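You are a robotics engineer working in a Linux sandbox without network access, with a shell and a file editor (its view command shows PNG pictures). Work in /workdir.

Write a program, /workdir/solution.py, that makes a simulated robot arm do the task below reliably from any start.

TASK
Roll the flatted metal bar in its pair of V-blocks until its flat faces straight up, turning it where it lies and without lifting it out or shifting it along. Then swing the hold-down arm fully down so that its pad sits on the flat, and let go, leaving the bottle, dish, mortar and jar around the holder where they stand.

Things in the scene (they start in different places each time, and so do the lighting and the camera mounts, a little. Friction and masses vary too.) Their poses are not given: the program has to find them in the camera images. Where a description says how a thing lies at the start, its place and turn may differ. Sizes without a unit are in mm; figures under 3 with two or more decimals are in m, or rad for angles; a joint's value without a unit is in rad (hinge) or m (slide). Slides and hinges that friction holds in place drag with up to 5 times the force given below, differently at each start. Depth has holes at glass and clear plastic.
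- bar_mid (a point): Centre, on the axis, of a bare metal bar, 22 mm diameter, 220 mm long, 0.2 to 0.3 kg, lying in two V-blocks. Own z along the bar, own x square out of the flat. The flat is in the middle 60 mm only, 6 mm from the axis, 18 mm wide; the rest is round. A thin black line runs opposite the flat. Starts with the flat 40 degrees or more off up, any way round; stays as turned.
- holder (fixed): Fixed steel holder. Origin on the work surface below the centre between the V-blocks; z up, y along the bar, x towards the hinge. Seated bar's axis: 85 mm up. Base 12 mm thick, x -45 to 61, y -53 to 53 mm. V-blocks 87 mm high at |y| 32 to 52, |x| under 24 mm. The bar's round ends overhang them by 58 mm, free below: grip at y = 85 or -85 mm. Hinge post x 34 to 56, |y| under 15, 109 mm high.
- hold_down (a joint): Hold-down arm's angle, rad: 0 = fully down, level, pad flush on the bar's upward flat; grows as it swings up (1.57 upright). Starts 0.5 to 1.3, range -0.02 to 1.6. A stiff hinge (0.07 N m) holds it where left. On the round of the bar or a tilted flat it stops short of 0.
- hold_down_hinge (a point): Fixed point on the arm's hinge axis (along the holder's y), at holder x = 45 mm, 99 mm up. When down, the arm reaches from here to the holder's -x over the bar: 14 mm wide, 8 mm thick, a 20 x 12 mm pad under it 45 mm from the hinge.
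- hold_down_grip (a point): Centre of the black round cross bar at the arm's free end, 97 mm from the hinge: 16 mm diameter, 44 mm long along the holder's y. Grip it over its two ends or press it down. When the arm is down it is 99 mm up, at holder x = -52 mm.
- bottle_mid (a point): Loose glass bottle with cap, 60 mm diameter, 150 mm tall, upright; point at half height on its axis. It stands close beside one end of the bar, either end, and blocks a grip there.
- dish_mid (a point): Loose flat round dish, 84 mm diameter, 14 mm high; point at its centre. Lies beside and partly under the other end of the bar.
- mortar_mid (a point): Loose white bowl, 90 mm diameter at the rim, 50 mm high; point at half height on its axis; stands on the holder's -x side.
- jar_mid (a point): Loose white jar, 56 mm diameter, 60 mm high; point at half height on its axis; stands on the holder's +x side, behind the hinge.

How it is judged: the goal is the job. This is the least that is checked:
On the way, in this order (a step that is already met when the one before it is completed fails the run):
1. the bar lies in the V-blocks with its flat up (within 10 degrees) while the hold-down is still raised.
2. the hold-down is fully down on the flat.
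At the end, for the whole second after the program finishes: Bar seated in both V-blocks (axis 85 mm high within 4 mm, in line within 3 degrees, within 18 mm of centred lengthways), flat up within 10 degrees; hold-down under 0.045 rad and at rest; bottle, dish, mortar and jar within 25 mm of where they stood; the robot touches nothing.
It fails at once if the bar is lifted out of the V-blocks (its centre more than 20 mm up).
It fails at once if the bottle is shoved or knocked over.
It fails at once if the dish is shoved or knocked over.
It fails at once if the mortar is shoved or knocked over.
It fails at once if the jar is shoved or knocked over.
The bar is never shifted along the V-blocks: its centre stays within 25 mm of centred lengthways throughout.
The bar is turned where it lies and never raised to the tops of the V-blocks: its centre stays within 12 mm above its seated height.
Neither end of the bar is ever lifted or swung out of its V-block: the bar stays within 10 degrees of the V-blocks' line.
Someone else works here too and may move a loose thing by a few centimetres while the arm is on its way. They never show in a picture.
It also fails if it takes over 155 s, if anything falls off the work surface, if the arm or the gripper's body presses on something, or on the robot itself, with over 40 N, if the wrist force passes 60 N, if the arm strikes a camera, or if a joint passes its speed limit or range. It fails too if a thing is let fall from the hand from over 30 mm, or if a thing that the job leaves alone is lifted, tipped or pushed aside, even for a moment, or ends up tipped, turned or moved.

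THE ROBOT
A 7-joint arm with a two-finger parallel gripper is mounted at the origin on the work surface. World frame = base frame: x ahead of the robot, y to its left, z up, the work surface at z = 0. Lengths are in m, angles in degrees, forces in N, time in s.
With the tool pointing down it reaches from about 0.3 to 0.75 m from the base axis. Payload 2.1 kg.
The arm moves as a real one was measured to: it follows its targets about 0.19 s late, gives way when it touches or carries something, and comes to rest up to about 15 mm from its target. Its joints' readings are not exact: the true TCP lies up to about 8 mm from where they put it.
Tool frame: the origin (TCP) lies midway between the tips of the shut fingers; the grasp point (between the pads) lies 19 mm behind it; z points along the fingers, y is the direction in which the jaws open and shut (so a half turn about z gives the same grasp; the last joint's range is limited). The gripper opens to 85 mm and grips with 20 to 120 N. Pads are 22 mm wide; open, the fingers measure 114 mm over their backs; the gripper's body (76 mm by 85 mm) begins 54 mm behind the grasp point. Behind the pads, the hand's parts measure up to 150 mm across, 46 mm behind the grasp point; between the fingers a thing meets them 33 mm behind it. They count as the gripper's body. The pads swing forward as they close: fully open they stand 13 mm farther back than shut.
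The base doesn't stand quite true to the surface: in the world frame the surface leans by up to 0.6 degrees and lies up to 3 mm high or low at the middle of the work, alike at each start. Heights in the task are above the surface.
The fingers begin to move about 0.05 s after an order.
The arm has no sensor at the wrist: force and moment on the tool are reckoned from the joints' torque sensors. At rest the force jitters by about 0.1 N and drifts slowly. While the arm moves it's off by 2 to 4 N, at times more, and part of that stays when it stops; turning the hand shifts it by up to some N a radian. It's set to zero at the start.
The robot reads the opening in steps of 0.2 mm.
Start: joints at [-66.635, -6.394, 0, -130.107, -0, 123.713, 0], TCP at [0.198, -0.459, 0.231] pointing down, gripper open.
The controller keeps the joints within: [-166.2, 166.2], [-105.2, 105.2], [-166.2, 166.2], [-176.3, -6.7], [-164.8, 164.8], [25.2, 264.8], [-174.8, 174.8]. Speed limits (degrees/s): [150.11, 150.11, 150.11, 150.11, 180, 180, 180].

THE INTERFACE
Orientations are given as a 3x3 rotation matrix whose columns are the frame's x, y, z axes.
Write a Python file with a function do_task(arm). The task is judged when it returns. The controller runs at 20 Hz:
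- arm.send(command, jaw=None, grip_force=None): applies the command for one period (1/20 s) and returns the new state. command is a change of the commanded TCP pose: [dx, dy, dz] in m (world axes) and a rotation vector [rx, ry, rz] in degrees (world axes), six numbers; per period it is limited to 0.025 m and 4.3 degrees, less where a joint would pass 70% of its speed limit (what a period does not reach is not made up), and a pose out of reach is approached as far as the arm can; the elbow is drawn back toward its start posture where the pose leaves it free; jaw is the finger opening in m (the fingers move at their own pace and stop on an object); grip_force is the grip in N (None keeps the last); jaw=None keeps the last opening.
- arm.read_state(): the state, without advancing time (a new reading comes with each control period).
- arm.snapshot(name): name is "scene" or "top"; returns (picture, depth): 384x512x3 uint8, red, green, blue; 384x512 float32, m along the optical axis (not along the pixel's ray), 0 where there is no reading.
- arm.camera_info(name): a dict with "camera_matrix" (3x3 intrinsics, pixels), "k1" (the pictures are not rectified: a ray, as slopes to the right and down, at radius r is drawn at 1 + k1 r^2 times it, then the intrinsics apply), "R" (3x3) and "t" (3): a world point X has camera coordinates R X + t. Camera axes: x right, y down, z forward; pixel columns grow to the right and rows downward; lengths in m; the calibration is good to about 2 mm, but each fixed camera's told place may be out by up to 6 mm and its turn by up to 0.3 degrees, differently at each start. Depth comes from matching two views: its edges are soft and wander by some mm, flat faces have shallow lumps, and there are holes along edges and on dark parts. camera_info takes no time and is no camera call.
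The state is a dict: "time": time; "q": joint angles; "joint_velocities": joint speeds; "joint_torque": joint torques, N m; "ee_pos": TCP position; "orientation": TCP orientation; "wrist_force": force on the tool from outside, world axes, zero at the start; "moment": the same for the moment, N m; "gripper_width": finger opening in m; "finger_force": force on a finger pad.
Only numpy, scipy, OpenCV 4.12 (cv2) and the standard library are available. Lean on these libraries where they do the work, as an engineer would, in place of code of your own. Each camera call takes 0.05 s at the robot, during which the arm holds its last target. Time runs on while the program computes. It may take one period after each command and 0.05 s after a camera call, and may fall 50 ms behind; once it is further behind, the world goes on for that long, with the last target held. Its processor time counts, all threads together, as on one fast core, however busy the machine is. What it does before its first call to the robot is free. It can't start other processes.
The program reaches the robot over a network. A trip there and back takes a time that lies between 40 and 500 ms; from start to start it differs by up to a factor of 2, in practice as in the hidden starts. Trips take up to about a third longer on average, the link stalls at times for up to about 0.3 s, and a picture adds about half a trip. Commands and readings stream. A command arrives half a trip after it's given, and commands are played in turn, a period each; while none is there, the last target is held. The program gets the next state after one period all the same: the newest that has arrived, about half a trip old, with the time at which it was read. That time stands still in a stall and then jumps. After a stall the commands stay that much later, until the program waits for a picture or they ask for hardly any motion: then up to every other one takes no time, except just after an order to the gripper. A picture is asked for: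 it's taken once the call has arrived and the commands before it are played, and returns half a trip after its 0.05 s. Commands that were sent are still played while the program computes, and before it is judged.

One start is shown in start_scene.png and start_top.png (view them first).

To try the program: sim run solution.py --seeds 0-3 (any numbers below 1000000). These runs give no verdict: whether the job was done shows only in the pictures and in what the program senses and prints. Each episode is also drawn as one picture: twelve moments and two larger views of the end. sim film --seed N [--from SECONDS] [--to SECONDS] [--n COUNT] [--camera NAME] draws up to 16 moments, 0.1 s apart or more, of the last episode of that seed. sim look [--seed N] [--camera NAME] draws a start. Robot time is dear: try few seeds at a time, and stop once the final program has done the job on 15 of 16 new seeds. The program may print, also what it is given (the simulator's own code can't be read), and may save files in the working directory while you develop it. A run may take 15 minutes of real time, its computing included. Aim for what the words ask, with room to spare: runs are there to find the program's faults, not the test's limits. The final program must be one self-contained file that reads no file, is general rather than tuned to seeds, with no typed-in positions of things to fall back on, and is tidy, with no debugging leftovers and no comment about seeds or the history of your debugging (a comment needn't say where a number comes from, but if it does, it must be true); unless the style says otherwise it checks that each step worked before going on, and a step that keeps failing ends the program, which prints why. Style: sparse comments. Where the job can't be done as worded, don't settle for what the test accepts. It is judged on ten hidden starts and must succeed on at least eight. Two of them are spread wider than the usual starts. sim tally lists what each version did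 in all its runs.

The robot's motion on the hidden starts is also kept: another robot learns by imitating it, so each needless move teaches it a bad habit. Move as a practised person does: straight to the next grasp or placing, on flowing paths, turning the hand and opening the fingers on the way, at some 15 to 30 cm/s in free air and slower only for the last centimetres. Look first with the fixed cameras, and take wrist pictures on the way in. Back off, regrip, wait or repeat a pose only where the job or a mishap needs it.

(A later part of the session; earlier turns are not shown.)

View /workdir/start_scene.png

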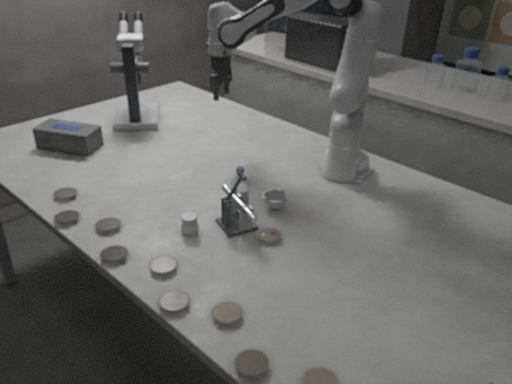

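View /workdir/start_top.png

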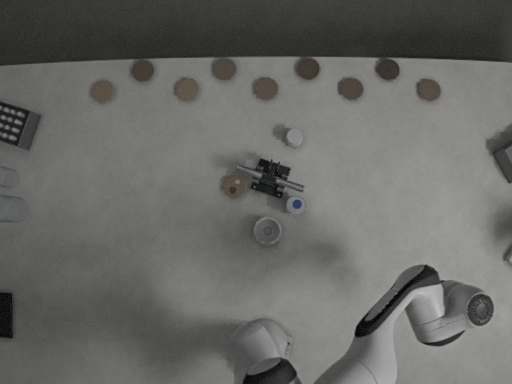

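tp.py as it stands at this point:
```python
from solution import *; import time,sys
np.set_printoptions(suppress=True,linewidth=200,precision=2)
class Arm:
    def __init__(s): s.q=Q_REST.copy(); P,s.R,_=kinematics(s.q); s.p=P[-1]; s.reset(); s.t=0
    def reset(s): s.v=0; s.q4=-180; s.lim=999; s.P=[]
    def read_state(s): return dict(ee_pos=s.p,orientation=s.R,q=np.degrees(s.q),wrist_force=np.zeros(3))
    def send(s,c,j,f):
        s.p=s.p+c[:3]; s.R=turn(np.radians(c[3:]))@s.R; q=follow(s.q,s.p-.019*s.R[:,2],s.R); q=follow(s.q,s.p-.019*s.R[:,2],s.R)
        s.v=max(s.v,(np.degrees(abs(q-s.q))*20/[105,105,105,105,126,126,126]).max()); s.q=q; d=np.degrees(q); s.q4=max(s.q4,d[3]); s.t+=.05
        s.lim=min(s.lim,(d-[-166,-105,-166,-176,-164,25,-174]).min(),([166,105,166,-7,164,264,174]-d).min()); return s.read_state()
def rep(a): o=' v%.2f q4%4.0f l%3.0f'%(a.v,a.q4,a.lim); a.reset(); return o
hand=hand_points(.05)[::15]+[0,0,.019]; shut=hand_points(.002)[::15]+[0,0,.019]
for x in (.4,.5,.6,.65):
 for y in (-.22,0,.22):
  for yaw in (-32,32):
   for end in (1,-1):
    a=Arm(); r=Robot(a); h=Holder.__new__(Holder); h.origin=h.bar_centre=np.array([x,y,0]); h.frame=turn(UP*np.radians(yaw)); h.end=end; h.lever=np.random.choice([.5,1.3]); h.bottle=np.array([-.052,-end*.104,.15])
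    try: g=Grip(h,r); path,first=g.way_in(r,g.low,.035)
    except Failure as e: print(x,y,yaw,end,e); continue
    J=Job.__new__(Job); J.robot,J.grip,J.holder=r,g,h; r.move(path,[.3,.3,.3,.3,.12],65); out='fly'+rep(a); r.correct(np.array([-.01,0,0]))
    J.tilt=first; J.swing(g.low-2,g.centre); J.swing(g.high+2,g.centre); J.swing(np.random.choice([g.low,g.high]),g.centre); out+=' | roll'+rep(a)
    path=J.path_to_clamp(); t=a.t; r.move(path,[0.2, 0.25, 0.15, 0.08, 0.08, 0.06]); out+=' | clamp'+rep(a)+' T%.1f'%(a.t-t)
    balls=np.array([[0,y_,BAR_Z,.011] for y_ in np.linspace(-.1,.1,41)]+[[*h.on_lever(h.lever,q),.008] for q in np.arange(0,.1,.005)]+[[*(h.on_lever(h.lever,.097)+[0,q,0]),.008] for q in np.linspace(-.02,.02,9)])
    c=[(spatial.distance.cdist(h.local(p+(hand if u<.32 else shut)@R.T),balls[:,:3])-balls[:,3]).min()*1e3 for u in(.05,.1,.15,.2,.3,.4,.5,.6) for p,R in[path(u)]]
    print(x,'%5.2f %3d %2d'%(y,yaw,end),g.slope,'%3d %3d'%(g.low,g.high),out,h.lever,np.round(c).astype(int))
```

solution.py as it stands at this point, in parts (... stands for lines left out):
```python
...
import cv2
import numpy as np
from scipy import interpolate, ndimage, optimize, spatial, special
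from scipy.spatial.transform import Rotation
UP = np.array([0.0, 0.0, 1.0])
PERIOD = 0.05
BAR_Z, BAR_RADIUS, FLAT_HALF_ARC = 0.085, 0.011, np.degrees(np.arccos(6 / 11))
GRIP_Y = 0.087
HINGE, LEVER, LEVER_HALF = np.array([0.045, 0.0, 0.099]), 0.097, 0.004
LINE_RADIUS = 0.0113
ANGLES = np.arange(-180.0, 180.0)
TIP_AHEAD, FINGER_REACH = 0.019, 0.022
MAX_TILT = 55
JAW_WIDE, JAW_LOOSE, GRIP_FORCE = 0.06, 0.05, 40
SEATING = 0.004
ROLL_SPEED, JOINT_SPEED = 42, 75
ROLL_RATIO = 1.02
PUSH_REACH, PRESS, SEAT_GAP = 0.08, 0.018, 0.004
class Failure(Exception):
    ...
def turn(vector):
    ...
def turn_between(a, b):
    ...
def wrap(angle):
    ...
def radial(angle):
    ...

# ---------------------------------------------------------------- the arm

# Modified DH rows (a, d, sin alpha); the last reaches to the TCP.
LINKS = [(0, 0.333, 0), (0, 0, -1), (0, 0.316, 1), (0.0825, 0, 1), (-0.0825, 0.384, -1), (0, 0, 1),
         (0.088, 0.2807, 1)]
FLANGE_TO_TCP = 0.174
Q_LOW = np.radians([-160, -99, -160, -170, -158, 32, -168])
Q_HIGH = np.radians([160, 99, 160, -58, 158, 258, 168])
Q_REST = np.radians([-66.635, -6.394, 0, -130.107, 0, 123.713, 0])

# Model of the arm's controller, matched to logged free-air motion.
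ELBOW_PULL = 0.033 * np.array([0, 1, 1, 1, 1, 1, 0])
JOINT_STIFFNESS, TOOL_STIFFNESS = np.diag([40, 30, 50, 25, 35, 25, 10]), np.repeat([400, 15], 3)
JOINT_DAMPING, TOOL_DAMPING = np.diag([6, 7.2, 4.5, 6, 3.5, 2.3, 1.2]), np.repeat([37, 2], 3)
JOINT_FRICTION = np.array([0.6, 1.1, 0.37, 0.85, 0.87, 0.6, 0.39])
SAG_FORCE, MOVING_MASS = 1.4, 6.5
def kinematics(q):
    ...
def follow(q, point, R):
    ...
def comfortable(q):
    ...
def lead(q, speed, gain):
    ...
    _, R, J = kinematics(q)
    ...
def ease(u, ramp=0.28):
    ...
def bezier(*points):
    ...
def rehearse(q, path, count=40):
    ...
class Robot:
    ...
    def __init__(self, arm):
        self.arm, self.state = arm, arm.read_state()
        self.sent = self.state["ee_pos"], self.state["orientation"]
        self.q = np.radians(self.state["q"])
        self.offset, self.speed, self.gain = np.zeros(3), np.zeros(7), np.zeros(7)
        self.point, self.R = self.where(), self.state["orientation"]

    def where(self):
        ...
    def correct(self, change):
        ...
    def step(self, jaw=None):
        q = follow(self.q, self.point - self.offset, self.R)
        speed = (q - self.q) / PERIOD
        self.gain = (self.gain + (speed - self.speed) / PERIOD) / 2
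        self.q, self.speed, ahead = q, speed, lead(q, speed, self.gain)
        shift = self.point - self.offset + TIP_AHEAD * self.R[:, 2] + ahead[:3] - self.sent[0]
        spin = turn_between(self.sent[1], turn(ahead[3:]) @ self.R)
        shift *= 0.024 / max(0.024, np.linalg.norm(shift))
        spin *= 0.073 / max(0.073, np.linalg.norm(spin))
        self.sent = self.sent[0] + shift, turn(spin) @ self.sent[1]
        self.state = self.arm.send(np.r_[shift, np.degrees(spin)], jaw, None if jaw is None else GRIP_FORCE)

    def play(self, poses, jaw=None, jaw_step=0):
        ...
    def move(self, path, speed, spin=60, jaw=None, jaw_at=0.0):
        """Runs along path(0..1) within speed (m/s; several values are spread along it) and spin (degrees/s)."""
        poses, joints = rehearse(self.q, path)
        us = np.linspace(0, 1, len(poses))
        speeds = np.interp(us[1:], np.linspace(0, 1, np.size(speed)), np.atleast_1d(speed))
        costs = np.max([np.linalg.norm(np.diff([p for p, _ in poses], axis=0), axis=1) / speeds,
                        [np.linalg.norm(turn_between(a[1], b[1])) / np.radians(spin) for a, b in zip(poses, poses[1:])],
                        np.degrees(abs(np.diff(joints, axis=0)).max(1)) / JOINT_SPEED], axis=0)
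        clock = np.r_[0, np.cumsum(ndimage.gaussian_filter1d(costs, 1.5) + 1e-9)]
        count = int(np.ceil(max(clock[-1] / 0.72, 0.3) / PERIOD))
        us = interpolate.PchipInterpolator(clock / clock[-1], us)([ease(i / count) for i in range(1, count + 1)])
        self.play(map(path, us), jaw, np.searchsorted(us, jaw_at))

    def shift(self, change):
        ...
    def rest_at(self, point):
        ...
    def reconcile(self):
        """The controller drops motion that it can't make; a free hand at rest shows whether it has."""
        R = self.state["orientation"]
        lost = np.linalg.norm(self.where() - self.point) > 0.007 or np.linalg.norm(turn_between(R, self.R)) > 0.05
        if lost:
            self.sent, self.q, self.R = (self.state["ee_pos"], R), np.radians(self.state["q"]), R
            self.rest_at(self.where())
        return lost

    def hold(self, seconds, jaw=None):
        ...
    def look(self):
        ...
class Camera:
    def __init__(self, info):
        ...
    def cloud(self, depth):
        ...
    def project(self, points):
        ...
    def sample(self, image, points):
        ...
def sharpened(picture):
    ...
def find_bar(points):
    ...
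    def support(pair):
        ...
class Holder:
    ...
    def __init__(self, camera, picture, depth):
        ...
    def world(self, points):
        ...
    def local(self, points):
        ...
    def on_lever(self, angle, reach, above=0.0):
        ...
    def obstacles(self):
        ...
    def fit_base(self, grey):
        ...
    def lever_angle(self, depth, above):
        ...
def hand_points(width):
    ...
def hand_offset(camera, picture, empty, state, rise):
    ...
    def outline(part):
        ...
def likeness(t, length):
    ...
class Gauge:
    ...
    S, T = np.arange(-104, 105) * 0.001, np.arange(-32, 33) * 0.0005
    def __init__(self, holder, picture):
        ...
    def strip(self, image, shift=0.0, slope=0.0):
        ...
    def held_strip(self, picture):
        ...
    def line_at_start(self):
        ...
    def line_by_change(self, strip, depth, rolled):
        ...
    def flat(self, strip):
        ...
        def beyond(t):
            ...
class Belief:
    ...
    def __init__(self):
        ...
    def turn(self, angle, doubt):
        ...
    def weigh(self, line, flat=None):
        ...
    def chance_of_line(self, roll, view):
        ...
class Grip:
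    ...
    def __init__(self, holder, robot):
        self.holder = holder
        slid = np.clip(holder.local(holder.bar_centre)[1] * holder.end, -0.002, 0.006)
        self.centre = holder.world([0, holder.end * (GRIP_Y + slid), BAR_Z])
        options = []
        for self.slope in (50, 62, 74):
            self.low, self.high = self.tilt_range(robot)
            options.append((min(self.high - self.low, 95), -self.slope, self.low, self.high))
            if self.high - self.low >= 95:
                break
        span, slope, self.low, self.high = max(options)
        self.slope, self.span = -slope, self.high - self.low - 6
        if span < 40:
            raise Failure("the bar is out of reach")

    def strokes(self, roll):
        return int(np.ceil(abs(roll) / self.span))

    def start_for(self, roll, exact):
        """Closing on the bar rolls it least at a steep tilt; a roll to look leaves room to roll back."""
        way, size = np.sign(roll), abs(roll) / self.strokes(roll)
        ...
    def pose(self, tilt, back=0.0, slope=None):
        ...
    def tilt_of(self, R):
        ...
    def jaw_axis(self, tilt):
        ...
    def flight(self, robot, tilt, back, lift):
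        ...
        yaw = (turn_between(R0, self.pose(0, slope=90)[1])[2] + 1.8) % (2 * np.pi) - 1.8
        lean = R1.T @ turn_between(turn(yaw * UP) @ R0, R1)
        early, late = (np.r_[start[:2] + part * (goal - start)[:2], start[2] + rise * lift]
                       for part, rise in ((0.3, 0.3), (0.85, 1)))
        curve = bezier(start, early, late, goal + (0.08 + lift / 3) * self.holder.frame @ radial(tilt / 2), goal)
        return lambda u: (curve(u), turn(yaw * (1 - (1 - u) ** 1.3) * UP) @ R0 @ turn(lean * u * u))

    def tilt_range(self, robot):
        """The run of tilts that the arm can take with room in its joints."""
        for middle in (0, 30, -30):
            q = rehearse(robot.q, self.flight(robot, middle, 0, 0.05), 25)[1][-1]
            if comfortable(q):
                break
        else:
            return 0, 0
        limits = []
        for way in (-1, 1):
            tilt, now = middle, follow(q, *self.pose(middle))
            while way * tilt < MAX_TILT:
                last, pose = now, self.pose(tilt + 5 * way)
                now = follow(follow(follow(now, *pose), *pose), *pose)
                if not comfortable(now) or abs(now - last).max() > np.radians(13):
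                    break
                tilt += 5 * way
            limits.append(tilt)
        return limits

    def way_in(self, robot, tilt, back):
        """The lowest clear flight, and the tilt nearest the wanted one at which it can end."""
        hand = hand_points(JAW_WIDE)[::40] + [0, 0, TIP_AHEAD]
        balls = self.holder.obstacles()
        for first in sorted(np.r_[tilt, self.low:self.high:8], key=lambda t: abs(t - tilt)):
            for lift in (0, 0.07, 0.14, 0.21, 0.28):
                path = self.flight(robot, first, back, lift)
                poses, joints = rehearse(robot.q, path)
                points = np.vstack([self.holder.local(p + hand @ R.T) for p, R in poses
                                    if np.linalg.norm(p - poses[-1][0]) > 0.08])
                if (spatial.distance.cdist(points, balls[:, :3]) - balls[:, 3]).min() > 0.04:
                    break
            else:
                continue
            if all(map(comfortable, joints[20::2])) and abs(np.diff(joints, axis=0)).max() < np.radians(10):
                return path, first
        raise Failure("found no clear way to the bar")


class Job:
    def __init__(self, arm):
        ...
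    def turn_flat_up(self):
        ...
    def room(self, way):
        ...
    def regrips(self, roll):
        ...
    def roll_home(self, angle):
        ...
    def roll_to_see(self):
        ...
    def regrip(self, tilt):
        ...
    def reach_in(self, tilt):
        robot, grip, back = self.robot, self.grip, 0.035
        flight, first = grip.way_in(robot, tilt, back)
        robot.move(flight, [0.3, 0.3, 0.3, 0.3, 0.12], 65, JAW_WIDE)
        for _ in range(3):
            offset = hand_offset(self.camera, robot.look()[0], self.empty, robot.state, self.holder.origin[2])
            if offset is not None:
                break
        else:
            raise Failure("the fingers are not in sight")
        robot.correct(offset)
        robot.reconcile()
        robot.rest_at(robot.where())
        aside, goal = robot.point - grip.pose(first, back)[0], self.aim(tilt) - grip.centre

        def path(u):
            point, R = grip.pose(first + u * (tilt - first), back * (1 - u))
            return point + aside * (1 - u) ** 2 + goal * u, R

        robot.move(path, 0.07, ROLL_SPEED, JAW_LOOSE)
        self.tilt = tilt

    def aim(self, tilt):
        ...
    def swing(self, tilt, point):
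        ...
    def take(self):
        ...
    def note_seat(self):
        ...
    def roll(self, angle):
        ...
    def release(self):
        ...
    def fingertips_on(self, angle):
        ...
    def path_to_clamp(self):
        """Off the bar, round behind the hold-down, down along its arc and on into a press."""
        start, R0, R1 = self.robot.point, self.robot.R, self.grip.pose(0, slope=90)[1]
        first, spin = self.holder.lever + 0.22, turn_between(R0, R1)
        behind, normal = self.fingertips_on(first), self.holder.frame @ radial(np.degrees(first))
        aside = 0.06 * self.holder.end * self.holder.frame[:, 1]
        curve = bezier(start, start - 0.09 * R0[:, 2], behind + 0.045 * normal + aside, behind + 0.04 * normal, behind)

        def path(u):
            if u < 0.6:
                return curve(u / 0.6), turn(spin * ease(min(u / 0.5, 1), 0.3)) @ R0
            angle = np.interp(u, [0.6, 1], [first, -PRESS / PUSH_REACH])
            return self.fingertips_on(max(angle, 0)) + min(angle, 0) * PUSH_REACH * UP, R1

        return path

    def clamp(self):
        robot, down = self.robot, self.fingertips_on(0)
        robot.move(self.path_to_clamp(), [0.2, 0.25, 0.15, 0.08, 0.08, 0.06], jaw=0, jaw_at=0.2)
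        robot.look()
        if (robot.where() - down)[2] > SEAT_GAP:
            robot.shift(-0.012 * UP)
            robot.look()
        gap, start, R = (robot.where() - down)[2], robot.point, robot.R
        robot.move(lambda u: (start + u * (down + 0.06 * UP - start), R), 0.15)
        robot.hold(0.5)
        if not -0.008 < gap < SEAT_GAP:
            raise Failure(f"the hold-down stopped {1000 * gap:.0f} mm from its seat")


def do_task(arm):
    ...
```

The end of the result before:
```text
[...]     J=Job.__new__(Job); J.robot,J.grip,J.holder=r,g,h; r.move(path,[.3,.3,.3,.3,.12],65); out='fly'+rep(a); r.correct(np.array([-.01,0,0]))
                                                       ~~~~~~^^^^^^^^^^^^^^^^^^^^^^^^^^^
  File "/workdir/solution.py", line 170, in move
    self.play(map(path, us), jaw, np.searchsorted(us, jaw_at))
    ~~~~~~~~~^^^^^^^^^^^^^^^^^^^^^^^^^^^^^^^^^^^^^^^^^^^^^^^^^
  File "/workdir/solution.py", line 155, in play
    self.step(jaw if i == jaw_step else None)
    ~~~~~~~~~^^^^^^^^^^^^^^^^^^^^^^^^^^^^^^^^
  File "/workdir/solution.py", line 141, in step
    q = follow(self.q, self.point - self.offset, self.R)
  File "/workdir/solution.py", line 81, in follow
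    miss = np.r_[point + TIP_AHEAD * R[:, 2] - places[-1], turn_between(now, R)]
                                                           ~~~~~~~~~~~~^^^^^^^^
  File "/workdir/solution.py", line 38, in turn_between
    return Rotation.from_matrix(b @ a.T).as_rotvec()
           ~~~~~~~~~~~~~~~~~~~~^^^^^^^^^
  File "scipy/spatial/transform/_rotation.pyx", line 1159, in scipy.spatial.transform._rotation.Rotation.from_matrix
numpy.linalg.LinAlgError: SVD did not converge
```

```bash
cd /workdir && python - <<'E'
s=open('solution.py').read()
def rep(a,b):
    global s
    assert s.count(a)==1,(s.count(a),a); s=s.replace(a,b)
rep("self.play(map(path, us), jaw","self.play(map(path, us.clip(0, 1)), jaw")
i=s.index("        start, R0, R1 = self.robot.point"); j=s.index("            angle = np.interp(u, [0.6, 1]")
s=s[:i]+'''        holder, grip, start, first = self.holder, self.grip, self.robot.point, self.holder.lever + 0.22
        behind, normal = self.fingertips_on(first), holder.frame @ radial(np.degrees(first))
        curve = bezier(start, start + 0.04 * holder.frame @ radial(0.9 * self.tilt), start + 0.11 * UP,
                       behind + 0.045 * normal + 0.05 * holder.end * holder.frame[:, 1], behind + 0.032 * normal, behind)

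        def path(u):
            lean = max(1 - u / 0.5, 0) ** 1.6
            R = grip.pose(lean * self.tilt, slope=90 + lean * (grip.slope - 90))[1]
            if u < 0.6:
                return curve(u / 0.6), R
'''+s[j:]
rep("PUSH_REACH * UP, R1","PUSH_REACH * UP, R")
open('solution.py','w').write(s)
E
python tp.py
```

```text
0.4 -0.22 -32  1 50 -55  55 fly v0.67 q4-130 l 26 | roll v0.51 q4 -72 l 31 | clamp v0.60 q4 -78 l 27 T3.6 0.5 [10 12 26 40 38 49 37 16]
0.4 -0.22 -32 -1 50 -55  55 fly v0.70 q4-130 l 21 | roll v0.57 q4 -82 l 25 | clamp v0.66 q4-135 l 20 T4.4 0.5 [10 10 22 37 27 46 35 17]
0.4 -0.22  32  1 50 -10  55 fly v0.58 q4-130 l 14 | roll v0.64 q4-139 l  9 | clamp v0.61 q4-139 l 19 T3.6 0.5 [10 12 26 40 38 49 37 16]
0.4 -0.22  32 -1 50 -55  40 fly v0.64 q4 -82 l 45 | roll v0.42 q4 -46 l 33 | clamp v0.61 q4 -92 l 30 T4.8 1.3 [10  7 16 30 23 26 31 15]
0.4  0.00 -32  1 50 -55  55 fly v0.65 q4-124 l 25 | roll v0.42 q4 -68 l 35 | clamp v0.63 q4-128 l 18 T3.7 0.5 [10  8 20 37 28 48 37 16]
0.4  0.00 -32 -1 50  -5  55 fly v0.68 q4-130 l 17 | roll v0.48 q4-122 l 14 | clamp v0.62 q4-147 l 10 T3.5 0.5 [13 21 35 35 32 47 35 17]
0.4  0.00  32  1 50  -5  55 fly v0.41 q4-130 l 27 | roll v0.48 q4-121 l 13 | clamp v0.48 q4-126 l 18 T4.8 1.3 [10 14 32 41 20 30 32 13]
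0.4  0.00  32 -1 50 -55  55 fly v0.60 q4-124 l 32 | roll v0.51 q4 -68 l 35 | clamp v0.55 q4 -74 l 18 T4.8 1.3 [10 12 29 40 20 30 31 15]
0.4  0.22 -32  1 50 -55  40 fly v0.70 q4 -85 l 27 | roll v0.53 q4 -46 l 33 | clamp v0.67 q4 -55 l 30 T4.7 1.3 [11 17 36 42 20 30 32 13]
0.4  0.22 -32 -1 62  -5  55 fly v0.52 q4-130 l 20 | roll v0.69 q4-133 l 12 | clamp v0.91 q4-138 l  8 T4.0 0.5 [14 21 35 36 32 47 35 17]
0.4  0.22  32  1 50 -55  55 fly v0.47 q4-125 l 24 | roll v0.55 q4 -82 l 28 | clamp v0.48 q4 -87 l 27 T4.8 1.3 [10 14 32 41 20 30 32 13]
0.4  0.22  32 -1 50 -55  55 fly v0.69 q4-130 l 18 | roll v0.53 q4 -73 l 31 | clamp v0.88 q4-135 l 24 T4.3 0.5 [10 10 22 37 27 46 35 17]
0.5 -0.22 -32  1 50 -55  40 fly v0.62 q4-126 l 42 | roll v0.75 q4 -40 l 33 | clamp v0.64 q4 -54 l 42 T4.6 1.3 [11 17 36 42 20 30 32 13]
0.5 -0.22 -32 -1 50 -55  55 fly v0.76 q4-130 l 31 | roll v0.60 q4 -55 l 34 | clamp v0.56 q4 -63 l 43 T4.8 1.3 [10 12 29 40 20 30 31 15]
0.5 -0.22  32  1 50 -15  55 fly v0.64 q4-130 l 23 | roll v0.64 q4-121 l 23 | clamp v0.90 q4-108 l 22 T6.1 1.3 [12 15 27 42 21 28 32 13]
0.5 -0.22  32 -1 74 -55  35 fly v0.59 q4-103 l 46 | roll v0.53 q4 -46 l 39 | clamp v0.64 q4-105 l 47 T3.4 0.5 [10 11 23 38 28 46 35 17]
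0.5  0.00 -32  1 62 -55  40 fly v0.59 q4-121 l 34 | roll v0.65 q4 -46 l 37 | clamp v0.78 q4 -58 l 36 T3.3 0.5 [11 16 30 40 37 49 37 16]
0.5  0.00 -32 -1 50 -55  55 fly v0.73 q4-130 l 16 | roll v0.65 q4-104 l 16 | clamp v0.78 q4-126 l 16 T5.7 0.5 [10 10 22 37 27 46 35 17]
0.5  0.00  32  1 50 -55  55 fly v0.66 q4-130 l 19 | roll v0.74 q4-104 l 15 | clamp v0.45 q4-108 l 36 T4.8 1.3 [10 14 32 41 20 30 32 13]
0.5  0.00  32 -1 62 -55  40 fly v0.68 q4-122 l 37 | roll v0.65 q4 -46 l 37 | clamp v0.78 q4 -58 l 36 T3.3 0.5 [11 14 28 39 36 47 36 17]
0.5  0.22 -32  1 74 -55  35 fly v0.57 q4-103 l 30 | roll v0.53 q4 -46 l 39 | clamp v0.61 q4-105 l 47 T4.7 1.3 [10  7 17 32 21 26 32 13]
0.5  0.22 -32 -1 50 -10  55 fly v0.76 q4-130 l 19 | roll v0.63 q4-121 l 22 | clamp v0.61 q4-121 l 22 T3.6 0.5 [10 10 24 40 38 47 35 17]
0.5  0.22  32  1 50 -55  55 fly v0.62 q4-130 l 15 | roll v0.58 q4 -54 l 35 | clamp v0.58 q4 -63 l 43 T4.8 1.3 [10 14 32 41 20 30 32 13]
0.5  0.22  32 -1 50 -55  40 fly v0.67 q4-126 l 27 | roll v0.66 q4 -40 l 33 | clamp v0.80 q4-116 l 41 T4.2 0.5 [10 10 22 37 27 46 35 17]
0.6 -0.22 -32  1 74 -55  20 fly v0.61 q4-120 l 44 | roll v0.95 q4 -36 l 29 | clamp v1.79 q4 -69 l 54 T5.8 1.3 [10  7 17 32 21 26 32 13]
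0.6 -0.22 -32 -1 50 -55  35 fly v0.72 q4-126 l 42 | roll v0.64 q4 -50 l 39 | clamp v0.61 q4 -61 l 45 T3.3 0.5 [11 14 29 38 36 47 36 17]
0.6 -0.22  32  1 74 -55  55 fly v0.67 q4-130 l 18 | roll v0.94 q4 -78 l 18 | clamp v1.06 q4 -79 l 29 T5.0 1.3 [10  7 17 32 21 26 32 13]
0.6 -0.22  32 -1 74 -55   0 fly v0.53 q4 -86 l 46 | roll v0.60 q4 -45 l 38 | clamp v0.60 q4 -87 l 53 T3.4 0.5 [10 11 23 38 28 46 35 17]
0.6  0.00 -32  1 74 -55  20 fly v0.58 q4-115 l 39 | roll v0.75 q4 -43 l 36 | clamp v1.17 q4 -87 l 57 T5.1 1.3 [10  7 17 32 21 26 32 13]
0.6  0.00 -32 -1 50 -55  55 fly v0.72 q4-130 l 26 | roll v0.62 q4 -80 l 18 | clamp v0.49 q4 -86 l 47 T3.6 0.5 [10 10 24 40 38 47 35 17]
0.6  0.00  32  1 50 -55  55 fly v0.60 q4-130 l 28 | roll v0.63 q4 -80 l 17 | clamp v0.64 q4 -85 l 48 T4.8 1.3 [10 14 32 41 20 30 32 13]
0.6  0.00  32 -1 74 -55  20 fly v0.70 q4-116 l 40 | roll v0.75 q4 -43 l 36 | clamp v1.16 q4 -87 l 57 T5.1 1.3 [10  8 17 32 22 25 31 15]
0.6  0.22 -32  1 74 -55   0 fly v0.52 q4 -85 l 33 | roll v0.60 q4 -45 l 38 | clamp v0.71 q4 -80 l 53 T4.7 1.3 [10  7 17 32 21 26 32 13]
0.6  0.22 -32 -1 62 -50  55 fly v0.75 q4-130 l 23 | roll v0.93 q4 -92 l 20 | clamp v0.13 q4-102 l 19 T229.6 0.5 [10 12 24 38 28 46 35 17]
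0.6  0.22  32  1 50 -55  35 fly v0.58 q4-130 l 24 | roll v0.64 q4 -50 l 39 | clamp v1.18 q4 -92 l 46 T4.8 0.5 [10  8 20 37 28 48 37 16]
0.6  0.22  32 -1 74 -55  20 fly v0.66 q4-123 l 31 | roll v0.93 q4 -36 l 29 | clamp v1.32 q4 -92 l 53 T4.5 0.5 [10 11 23 38 28 46 35 17]
0.65 -0.22 -32  1 74 -55   5 fly v0.61 q4-112 l 45 | roll v0.78 q4 -49 l 42 | clamp v1.16 q4 -49 l 42 T4.3 1.3 [14 19 32 41 21 29 32 13]
0.65 -0.22 -32 -1 50 -55  25 fly v0.67 q4-121 l 46 | roll v0.64 q4 -49 l 39 | clamp v1.33 q4 -76 l 54 T4.8 0.5 [10 10 22 37 27 46 35 17]
0.65 -0.22  32  1 74 -55  55 fly v0.69 q4-130 l 30 | roll v0.70 q4 -56 l 31 | clamp v1.24 q4 -64 l 30 T4.6 1.3 [10 15 32 34 20 30 32 13]
0.65 -0.22 32 -1 the bar is out of reach
0.65  0.00 -32  1 74 -55   5 fly v0.53 q4-105 l 39 | roll v0.73 q4 -47 l 40 | clamp v0.83 q4 -88 l 61 T3.7 0.5 [10  9 22 38 29 48 37 16]
0.65  0.00 -32 -1 62 -55  55 fly v0.78 q4-130 l 39 | roll v0.75 q4 -43 l -4 | clamp v0.68 q4 -54 l 39 T4.7 1.3 [10 13 30 37 20 30 31 15]
0.65  0.00  32  1 50 -55  55 fly v0.60 q4-130 l 21 | roll v0.63 q4 -64 l 17 | clamp v0.81 q4 -70 l 46 T4.8 1.3 [10 14 32 41 20 30 32 13]
0.65  0.00  32 -1 74 -55   5 fly v0.68 q4-107 l 42 | roll v0.74 q4 -47 l 40 | clamp v1.61 q4 -69 l 60 T5.0 1.3 [10  8 17 32 22 25 31 15]
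0.65 0.22 -32 1 the bar is out of reach
0.65  0.22 -32 -1 50 -45  55 fly v0.70 q4-129 l 32 | roll v0.72 q4 -88 l-10 | clamp v346.94 q4 461 l-1662 T17.3 0.5 [10 12 25 36 28 46 35 17]
0.65  0.22  32  1 50 -55  25 fly v0.60 q4-123 l 27 | roll v0.65 q4 -48 l 39 | clamp v1.26 q4 -76 l 54 T4.8 0.5 [10  8 20 37 28 48 37 16]
0.65  0.22  32 -1 74 -55   5 fly v0.71 q4-113 l 34 | roll v0.77 q4 -50 l 43 | clamp v1.16 q4 -49 l 42 T4.3 1.3 [14 21 34 41 21 29 31 15]
```

```bash
cd /workdir && sed -n '1,/^hand=/p' tp.py > tp2.py && cat >> tp2.py <<'E'
for x,y,yaw,end,tl in((.6,.22,-32,-1,0),(.6,.22,-32,-1,1),(.6,-.22,-32,1,0)):
    a=Arm(); r=Robot(a); h=Holder.__new__(Holder); h.origin=h.bar_centre=np.array([x,y,0]); h.frame=turn(UP*np.radians(yaw)); h.end=end; h.lever=.5; h.bottle=np.array([-.052,-end*.104,.15])
    g=Grip(h,r); path,first=g.way_in(r,g.low,.035)
    J=Job.__new__(Job); J.robot,J.grip,J.holder=r,g,h; r.move(path,[.3,.3,.3,.3,.12],65); r.correct(np.array([-.01,0,0]))
    J.tilt=first; J.swing(g.low-2,g.centre); J.swing(g.high+2,g.centre); J.swing([g.low,g.high][tl],g.centre)
    print(np.degrees(r.q).round(), np.degrees(a.q).round()); path=J.path_to_clamp(); print(np.degrees(rehearse(r.q,path)[1][:24:2]).round())
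E
python tp2.py
```

```text
[   6.   37.   19. -144.   25.  239.   99.] [   6.   35.   18. -146.   24.  238.  101.]
[[   7.   36.   19. -146.   25.  240.  100.]
 [   9.   26.   20. -148.   35.  225.   99.]
 [  15.   18.   16. -145.   51.  208.   90.]
 [  46.   15.  -11. -128.  109.  191.   39.]
 [ -96.    3.  137. -135.  126.  204.   29.]
 [ -50. -140.  -38. -144.  354.  302.  -95.]
 [-211.  -93.  -55. -136.  454.  340. -317.]
 [-123. -151.   64.  -50.  335.  293. -364.]
 [ 174. -101.  173. -180.  548.  477. -160.]
 [ 227.  286.  214. -383.  522.  664.  -40.]
 [ 294.  235.  116. -251.  455.  650.   15.]
 [ 254.  227.   77. -228.  323.  651.  -91.]]
[-34.  50.  36. -96.  25. 107. 121.] [-35.  49.  37. -98.  26. 108. 120.]
[[ -35.   49.   36.  -99.   26.  108.  120.]
 [ -32.   43.   35. -100.   22.  110.  120.]
 [ -30.   37.   34. -103.   19.  113.  120.]
 [ -27.   31.   33. -105.   16.  116.  122.]
 [ -23.   26.   32. -107.   13.  118.  125.]
 [ -19.   23.   30. -108.    9.  120.  128.]
 [ -15.   20.   29. -108.    4.  122.  132.]
 [ -11.   20.   27. -108.   -0.  123.  137.]
 [  -8.   20.   25. -107.   -4.  123.  141.]
 [  -4.   20.   24. -106.   -8.  124.  145.]
 [  -2.   21.   23. -105.  -10.  124.  147.]
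 [   0.   22.   22. -104.  -10.  124.  148.]]
[  36.   40.  -45. -116.  -95.  162.   47.] [  32.   36.  -41. -117.  -98.  158.   46.]
[[  36.   39.  -45. -118.  -98.  161.   49.]
 [  32.   32.  -43. -121.  -87.  167.   30.]
 [  23.   25.  -36. -123.  -66.  167.    2.]
 [  11.   20.  -23. -124.  -45.  163.  -24.]
 [   2.   18.  -13. -122.  -28.  157.  -43.]
 [  -4.   17.   -8. -117.  -16.  149.  -56.]
 [  -8.   18.   -6. -112.   -9.  141.  -65.]
 [ -11.   19.   -4. -107.   -4.  134.  -70.]
 [ -13.   21.   -4. -103.   -1.  128.  -74.]
 [ -15.   22.   -4. -101.    1.  124.  -77.]
 [ -16.   22.   -3. -101.    2.  123.  -78.]
 [ -17.   21.   -4. -103.    2.  125.  -79.]]
```

```bash
cd /workdir && sed -i 's/-58, 158, 258, 168/-58, 158, 185, 168/; s/for self.slope in (50, 62, 74):/for self.slope in (50, 62, 74, 84):/; s/if span < 40:/if span < 30:/' solution.py && sed -i 's/r.move(path,\[0.2, 0.25, 0.15, 0.08, 0.08, 0.06\])/r.move(path,[0.2, 0.25, 0.15, 0.08, 0.08, 0.06],45)/; s/(.4,.5,.6,.65)/(.42,.5,.58,.64)/; s/(-32,32)/(-28,0,28)/; s/(-.22,0,.22)/(-.2,0,.2)/; s/,np.round(c).astype(int))/,round(min(c)))/' tp.py && python tp.py
```

```text
0.42 -0.20 -28  1 50 -55  55 fly v0.66 q4-130 l 27 | roll v0.52 q4 -70 l 31 | clamp v0.47 q4 -76 l 29 T4.1 0.5 10
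0.42 -0.20 -28 -1 50 -55  55 fly v0.71 q4-130 l 23 | roll v0.57 q4 -78 l 27 | clamp v0.82 q4-133 l 22 T4.5 0.5 10
0.42 -0.20   0  1 50 -55  55 fly v0.68 q4-130 l 17 | roll v0.75 q4-103 l 14 | clamp v0.42 q4-108 l 29 T4.1 0.5 10
0.42 -0.20   0 -1 50 -55  50 fly v0.69 q4-120 l 42 | roll v0.53 q4 -46 l 28 | clamp v0.61 q4-124 l 29 T4.1 0.5 10
0.42 -0.20  28  1 50 -25  55 fly v0.59 q4-130 l 17 | roll v0.65 q4-132 l 12 | clamp v0.80 q4-135 l  7 T5.6 0.5 12
0.42 -0.20  28 -1 62 -55  50 fly v0.56 q4-106 l 44 | roll v0.48 q4 -47 l 35 | clamp v0.74 q4-111 l 31 T5.1 1.3 8
0.42  0.00 -28  1 50 -55  55 fly v0.63 q4-125 l 26 | roll v0.43 q4 -62 l 32 | clamp v0.60 q4-128 l 21 T4.1 0.5 8
0.42  0.00 -28 -1 50 -25  55 fly v0.71 q4-130 l 15 | roll v0.61 q4-115 l 13 | clamp v0.65 q4-143 l  9 T4.1 0.5 12
0.42  0.00   0  1 50 -55  55 fly v0.57 q4-130 l 30 | roll v0.68 q4 -88 l 26 | clamp v0.41 q4 -92 l 21 T5.2 1.3 10
0.42  0.00   0 -1 50 -55  55 fly v0.69 q4-130 l 16 | roll v0.55 q4 -88 l 24 | clamp v1.13 q4-128 l 17 T5.7 1.3 7
0.42  0.00  28  1 50 -25  55 fly v0.43 q4-130 l 25 | roll v0.63 q4-114 l 14 | clamp v0.43 q4-119 l 21 T5.2 1.3 10
0.42  0.00  28 -1 50 -55  55 fly v0.66 q4-125 l 32 | roll v0.51 q4 -62 l 32 | clamp v0.51 q4 -68 l 21 T4.1 0.5 10
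0.42  0.20 -28  1 62 -55  50 fly v0.66 q4-107 l 27 | roll v0.59 q4 -48 l 35 | clamp v0.51 q4 -57 l 31 T5.0 1.3 11
0.42  0.20 -28 -1 50 -20  55 fly v0.62 q4-130 l 20 | roll v0.66 q4-132 l 12 | clamp v0.76 q4-126 l  9 T6.1 1.3 12
0.42  0.20   0  1 50 -55  50 fly v0.61 q4-120 l 18 | roll v0.53 q4 -45 l 28 | clamp v0.61 q4-124 l 29 T4.1 0.5 8
0.42  0.20   0 -1 50 -55  55 fly v0.69 q4-130 l 20 | roll v0.73 q4-104 l 15 | clamp v0.44 q4-108 l 29 T5.2 1.3 10
0.42  0.20  28  1 50 -55  55 fly v0.50 q4-129 l 25 | roll v0.54 q4 -78 l 30 | clamp v0.45 q4 -83 l 29 T5.2 1.3 10
0.42  0.20  28 -1 50 -55  55 fly v0.68 q4-130 l 20 | roll v0.53 q4 -70 l 32 | clamp v0.45 q4 -76 l 29 T5.2 1.3 10
0.5 -0.20 -28  1 50 -55  40 fly v0.63 q4-129 l 39 | roll v0.56 q4 -52 l 41 | clamp v1.01 q4-118 l 38 T4.4 0.5 8
0.5 -0.20 -28 -1 50 -55  55 fly v0.77 q4-130 l 31 | roll v0.61 q4 -54 l 34 | clamp v1.44 q4-102 l 33 T6.0 1.3 7
0.5 -0.20   0  1 50 -55  55 fly v0.69 q4-130 l 21 | roll v0.62 q4 -81 l 22 | clamp v0.48 q4 -86 l 43 T5.2 1.3 10
0.5 -0.20   0 -1 74 -55  40 fly v0.71 q4-130 l 38 | roll v0.72 q4 -42 l 35 | clamp v1.23 q4-103 l 41 T5.5 1.3 8
0.5 -0.20  28  1 50 -35  55 fly v0.65 q4-130 l 23 | roll v0.72 q4-116 l  4 | clamp v0.77 q4-119 l  7 T6.3 0.5 11
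0.5 -0.20  28 -1 84 -55  50 fly v0.66 q4-120 l 45 | roll v0.58 q4 -41 l 34 | clamp v0.67 q4-108 l 45 T5.1 1.3 8
0.5  0.00 -28  1 62 -55  40 fly v0.60 q4-125 l 30 | roll v0.59 q4 -50 l 39 | clamp v0.61 q4-125 l 36 T4.0 0.5 8
0.5  0.00 -28 -1 50 -55  55 fly v0.73 q4-130 l 15 | roll v0.63 q4 -99 l 17 | clamp v1.12 q4-112 l 17 T6.7 1.3 7
0.5  0.00   0  1 50 -55  55 fly v0.69 q4-130 l 27 | roll v0.53 q4 -59 l 33 | clamp v0.53 q4 -67 l 35 T5.2 1.3 10
0.5  0.00   0 -1 50 -55  55 fly v0.66 q4-130 l 27 | roll v0.56 q4 -59 l 34 | clamp v0.91 q4-126 l 29 T4.5 0.5 10
0.5  0.00  28  1 50 -55  55 fly v0.67 q4-130 l 21 | roll v0.73 q4 -99 l 18 | clamp v0.38 q4-104 l 36 T5.2 1.3 10
0.5  0.00  28 -1 62 -55  40 fly v0.66 q4-125 l 36 | roll v0.70 q4 -50 l 39 | clamp v0.61 q4 -61 l 36 T3.5 0.5 11
0.5  0.20 -28  1 84 -55  50 fly v0.53 q4-119 l 32 | roll v1.03 q4 -41 l 34 | clamp v0.59 q4 -53 l 41 T4.8 1.3 11
0.5  0.20 -28 -1 50 -35  55 fly v0.75 q4-130 l 17 | roll v0.68 q4-117 l  3 | clamp v0.83 q4-108 l  7 T7.5 1.3 11
0.5  0.20   0  1 74 -55  40 fly v0.61 q4-130 l 24 | roll v0.73 q4 -42 l 35 | clamp v0.65 q4 -56 l 43 T3.4 0.5 11
0.5  0.20   0 -1 50 -55  55 fly v0.66 q4-130 l 17 | roll v0.62 q4 -81 l 22 | clamp v0.96 q4-118 l 26 T5.3 0.5 10
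0.5  0.20  28  1 50 -55  55 fly v0.65 q4-130 l 19 | roll v0.61 q4 -54 l 35 | clamp v1.08 q4-118 l 32 T4.7 0.5 8
0.5  0.20  28 -1 50 -55  45 fly v0.67 q4-129 l 27 | roll v0.66 q4 -37 l 30 | clamp v1.02 q4-118 l 38 T4.4 0.5 10
0.58 -0.20 -28  1 74 -55  25 fly v0.63 q4-126 l 43 | roll v0.77 q4 -47 l 40 | clamp v1.62 q4 -79 l 49 T5.9 1.3 7
0.58 -0.20 -28 -1 50 -55  40 fly v0.70 q4-128 l 40 | roll v0.63 q4 -46 l 36 | clamp v0.63 q4 -57 l 43 T4.9 1.3 11
0.58 -0.20   0  1 50 -55  55 fly v0.62 q4-130 l 35 | roll v0.71 q4 -42 l 31 | clamp v0.70 q4 -54 l 37 T4.1 0.5 10
0.58 -0.20   0 -1 74 -55  20 fly v0.68 q4-123 l 46 | roll v0.74 q4 -49 l 42 | clamp v1.73 q4 -80 l 52 T5.5 1.3 8
0.58 -0.20  28  1 50 -40  55 fly v0.61 q4-130 l 33 | roll v0.77 q4 -99 l  4 | clamp v0.64 q4 -95 l  8 T16.9 1.3 9
0.58 -0.20  28 -1 84 -55  25 fly v0.65 q4-109 l 46 | roll v0.95 q4 -38 l 31 | clamp v0.59 q4 -54 l 46 T4.3 1.3 12
0.58  0.00 -28  1 84 -55  35 fly v0.61 q4-127 l 38 | roll v0.83 q4 -32 l 25 | clamp v1.15 q4 -92 l 48 T5.6 1.3 7
0.58  0.00 -28 -1 50 -55  55 fly v0.68 q4-130 l 23 | roll v0.63 q4 -80 l 25 | clamp v0.49 q4 -85 l 52 T5.2 1.3 10
0.58  0.00   0  1 50 -55  35 fly v0.59 q4-129 l 32 | roll v0.58 q4 -53 l 41 | clamp v0.59 q4 -63 l 47 T3.6 0.5 11
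0.58  0.00   0 -1 50 -55  40 fly v0.65 q4-128 l 38 | roll v0.69 q4 -38 l 31 | clamp v1.20 q4-108 l 42 T4.6 0.5 10
0.58  0.00  28  1 50 -55  55 fly v0.61 q4-130 l 27 | roll v0.63 q4 -79 l 24 | clamp v1.15 q4 -92 l 25 T6.9 1.3 6
0.58  0.00  28 -1 74 -55  25 fly v0.65 q4-122 l 39 | roll v0.70 q4 -49 l 42 | clamp v0.72 q4-108 l 51 T4.0 0.5 10
0.58  0.20 -28  1 84 -55  25 fly v0.48 q4-106 l 35 | roll v0.96 q4 -38 l 31 | clamp v0.59 q4 -54 l 46 T4.3 1.3 13
0.58  0.20 -28 -1 74 -15  55 fly v0.64 q4-130 l 26 | roll v0.53 q4 -77 l 29 | clamp v0.82 q4-103 l 33 T3.1 0.5 13
0.58  0.20   0  1 74 -55  20 fly v0.58 q4-124 l 28 | roll v0.75 q4 -49 l 42 | clamp v0.58 q4 -62 l 51 T3.0 0.5 13
0.58  0.20   0 -1 50 -30  55 fly v0.67 q4-130 l 31 | roll v0.65 q4 -40 l 30 | clamp v1.47 q4 -82 l 44 T5.4 1.3 11
0.58  0.20  28  1 50 -55  40 fly v0.58 q4-130 l 24 | roll v0.66 q4 -45 l 36 | clamp v0.65 q4 -57 l 43 T3.7 0.5 11
0.58  0.20  28 -1 62 -55  25 fly v0.66 q4-124 l 31 | roll v1.60 q4 -24 l 17 | clamp v0.71 q4 -52 l 44 T4.5 1.3 12
0.64 -0.20 -28  1 62 -55   5 fly v0.63 q4-111 l 43 | roll v0.74 q4 -50 l 43 | clamp v0.61 q4 -64 l 51 T3.0 0.5 14
0.64 -0.20 -28 -1 50 -55  25 fly v0.68 q4-122 l 46 | roll v0.64 q4 -50 l 40 | clamp v0.74 q4 -62 l 46 T4.7 1.3 12
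0.64 -0.20   0  1 50 -55  35 fly v0.61 q4-125 l 42 | roll v0.64 q4 -45 l 36 | clamp v1.32 q4 -82 l 49 T5.1 0.5 8
0.64 -0.20   0 -1 74 -55  10 fly v0.70 q4-114 l 46 | roll v0.98 q4 -37 l 30 | clamp v1.03 q4 -82 l 58 T4.1 0.5 10
0.64 -0.20  28  1 50 -45  55 fly v0.61 q4-128 l 41 | roll v0.76 q4 -83 l  2 | clamp v0.54 q4 -87 l 35 T4.1 0.5 10
0.64 -0.20  28 -1 84 -55   5 fly v0.70 q4 -99 l 46 | roll v0.69 q4 -45 l 38 | clamp v1.24 q4 -63 l 56 T4.9 1.3 8
0.64  0.00 -28  1 84 -55  20 fly v0.60 q4-116 l 40 | roll v1.15 q4 -26 l 19 | clamp v0.71 q4 -52 l 45 T4.3 1.3 13
0.64  0.00 -28 -1 50 -20  55 fly v0.70 q4-129 l 40 | roll v0.60 q4 -56 l 38 | clamp v0.88 q4 -94 l 46 T3.9 0.5 12
0.64  0.00   0  1 62 -55  25 fly v0.60 q4-126 l 32 | roll v0.93 q4 -33 l 26 | clamp v0.71 q4 -54 l 45 T4.5 1.3 12
0.64  0.00   0 -1 62 -55  25 fly v0.66 q4-125 l 40 | roll v1.09 q4 -34 l 27 | clamp v0.69 q4 -54 l 45 T4.5 1.3 12
0.64  0.00  28  1 50 -55  55 fly v0.60 q4-130 l 28 | roll v0.63 q4 -58 l 24 | clamp v0.61 q4 -65 l 43 T4.1 0.5 10
0.64  0.00  28 -1 84 -55  20 fly v0.64 q4-117 l 41 | roll v1.58 q4 -27 l 20 | clamp v0.65 q4 -52 l 45 T3.0 0.5 12
0.64  0.20 -28  1 84 -55   5 fly v0.44 q4 -96 l 34 | roll v0.69 q4 -45 l 38 | clamp v0.57 q4 -58 l 49 T3.0 0.5 14
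0.64  0.20 -28 -1 74 -20  55 fly v0.56 q4-130 l 29 | roll v0.67 q4 -47 l 31 | clamp v0.85 q4 -87 l 36 T3.2 0.5 12
0.64  0.20   0  1 74 -55  10 fly v0.60 q4-114 l 28 | roll v1.03 q4 -35 l 28 | clamp v0.72 q4 -56 l 48 T4.3 1.3 13
0.64  0.20   0 -1 50 -40  35 fly v0.66 q4-123 l 33 | roll v0.70 q4 -44 l 35 | clamp v0.66 q4 -58 l 43 T3.6 0.5 11
0.64  0.20  28  1 50 -55  25 fly v0.60 q4-124 l 27 | roll v0.65 q4 -50 l 40 | clamp v1.04 q4 -82 l 52 T4.8 0.5 8
0.64  0.20  28 -1 62 -55  10 fly v0.71 q4-112 l 35 | roll v3.00 q4 -13 l  6 | clamp v0.66 q4 -52 l 44 T3.1 0.5 13
```

```bash
cd /workdir && python - <<'E'
s=open('solution.py').read()
def rep(a,b):
    global s
    assert s.count(a)==1,(s.count(a),a); s=s.replace(a,b)
rep("""        shift *= 0.024 / max(0.024, np.linalg.norm(shift))
        spin *= 0.073 / max(0.073, np.linalg.norm(spin))
""","""
        # What the controller cuts from a command is lost, so stay within its limits and catch up later.
        R = turn(spin) @ self.sent[1]
        stride = follow(self.q_sent, self.sent[0] + shift - TIP_AHEAD * R[:, 2], R) - self.q_sent
        over = max(1, np.linalg.norm(shift) / 0.024, np.linalg.norm(spin) / 0.073, abs(stride).max() / 0.08)
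        shift, spin, self.q_sent = shift / over, spin / over, self.q_sent + stride / over
""")
rep('''        self.q = np.radians(self.state["q"])
''','''        self.q = self.q_sent = np.radians(self.state["q"])
''')
rep('''            self.sent, self.q, self.R = (self.state["ee_pos"], R), np.radians(self.state["q"]), R
''','''            self.sent, self.R = (self.state["ee_pos"], R), R
            self.q = self.q_sent = np.radians(self.state["q"])
''')
rep("-170, -158, 32","-170, -140, 32"); rep("-58, 158, 185","-58, 140, 185")
i=s.index("        options = []"); j=s.index("    def strokes")
s=s[:i]+'''        options = []
        for self.slope in (50, 62, 74, 84):
            low, high = self.tilt_range(robot)
            if high - low >= 30:
                options.append((min(high - low, 90) - 0.6 * self.slope, self.slope, low, high))
            if high - low >= 90:
                break
        if not options:
            raise Failure("the bar is out of reach")
        _, self.slope, self.low, self.high = max(options)

    @property
    def span(self):
        return self.high - self.low - 6

'''+s[j:]
i=s.index("        limits = []"); j=s.index("    def way_in")
s=s[:i]+'''        return self.limits_from(q, middle, robot.offset)

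    def limits_from(self, q, middle, offset):
        limits = []
        for way in (-1, 1):
            tilt, now = middle, q
            for trial in np.r_[middle:way * MAX_TILT:way * 4, way * MAX_TILT]:
                last, (point, R) = now, self.pose(trial)
                for _ in range(3):
                    now = follow(now, point - offset, R)
                if trial != middle and not (comfortable(now) and abs(now - last).max() < np.radians(11)):
                    break
                tilt = trial
            limits.append(tilt)
        return limits

'''+s[j:]
rep("""        robot.rest_at(robot.where())
        aside""","""        robot.rest_at(robot.where())
        low, high = grip.limits_from(robot.q, (grip.low + grip.high) / 2, robot.offset)
        if high - low >= 30:
            grip.low, grip.high, tilt = low, high, np.clip(tilt, low, high)
        aside""")
rep("""        limits = []
        for way in (-1, 1):
            tilt, now = middle, q
""","""        \"\"\"The run of tilts that the arm can take with room in its joints.\"\"\"
        limits = []
        for way in (-1, 1):
            tilt, now = middle, q
""")
rep("""    def tilt_range(self, robot):
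        \"\"\"The run of tilts that the arm can take with room in its joints.\"\"\"
""","""    def tilt_range(self, robot):
""")
rep("grip.limits_from(robot.q, (grip.low + grip.high) / 2, robot.offset)","grip.limits_from(robot.q, first, robot.offset)")
rep("0.08, 0.08, 0.06], jaw=0","0.08, 0.08, 0.05], 50, jaw=0")
open('solution.py','w').write(s)
E
sed -n '/def tilt_range/,/def way_in/p' solution.py
```

```text
    def tilt_range(self, robot):
        for middle in (0, 30, -30):
            q = rehearse(robot.q, self.flight(robot, middle, 0, 0.05), 25)[1][-1]
            if comfortable(q):
                break
        else:
            return 0, 0
        return self.limits_from(q, middle, robot.offset)

    def limits_from(self, q, middle, offset):
        """The run of tilts that the arm can take with room in its joints."""
        limits = []
        for way in (-1, 1):
            tilt, now = middle, q
            for trial in np.r_[middle:way * MAX_TILT:way * 4, way * MAX_TILT]:
                last, (point, R) = now, self.pose(trial)
                for _ in range(3):
                    now = follow(now, point - offset, R)
                if trial != middle and not (comfortable(now) and abs(now - last).max() < np.radians(11)):
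                    break
                tilt = trial
            limits.append(tilt)
        return limits

    def way_in(self, robot, tilt, back):
```

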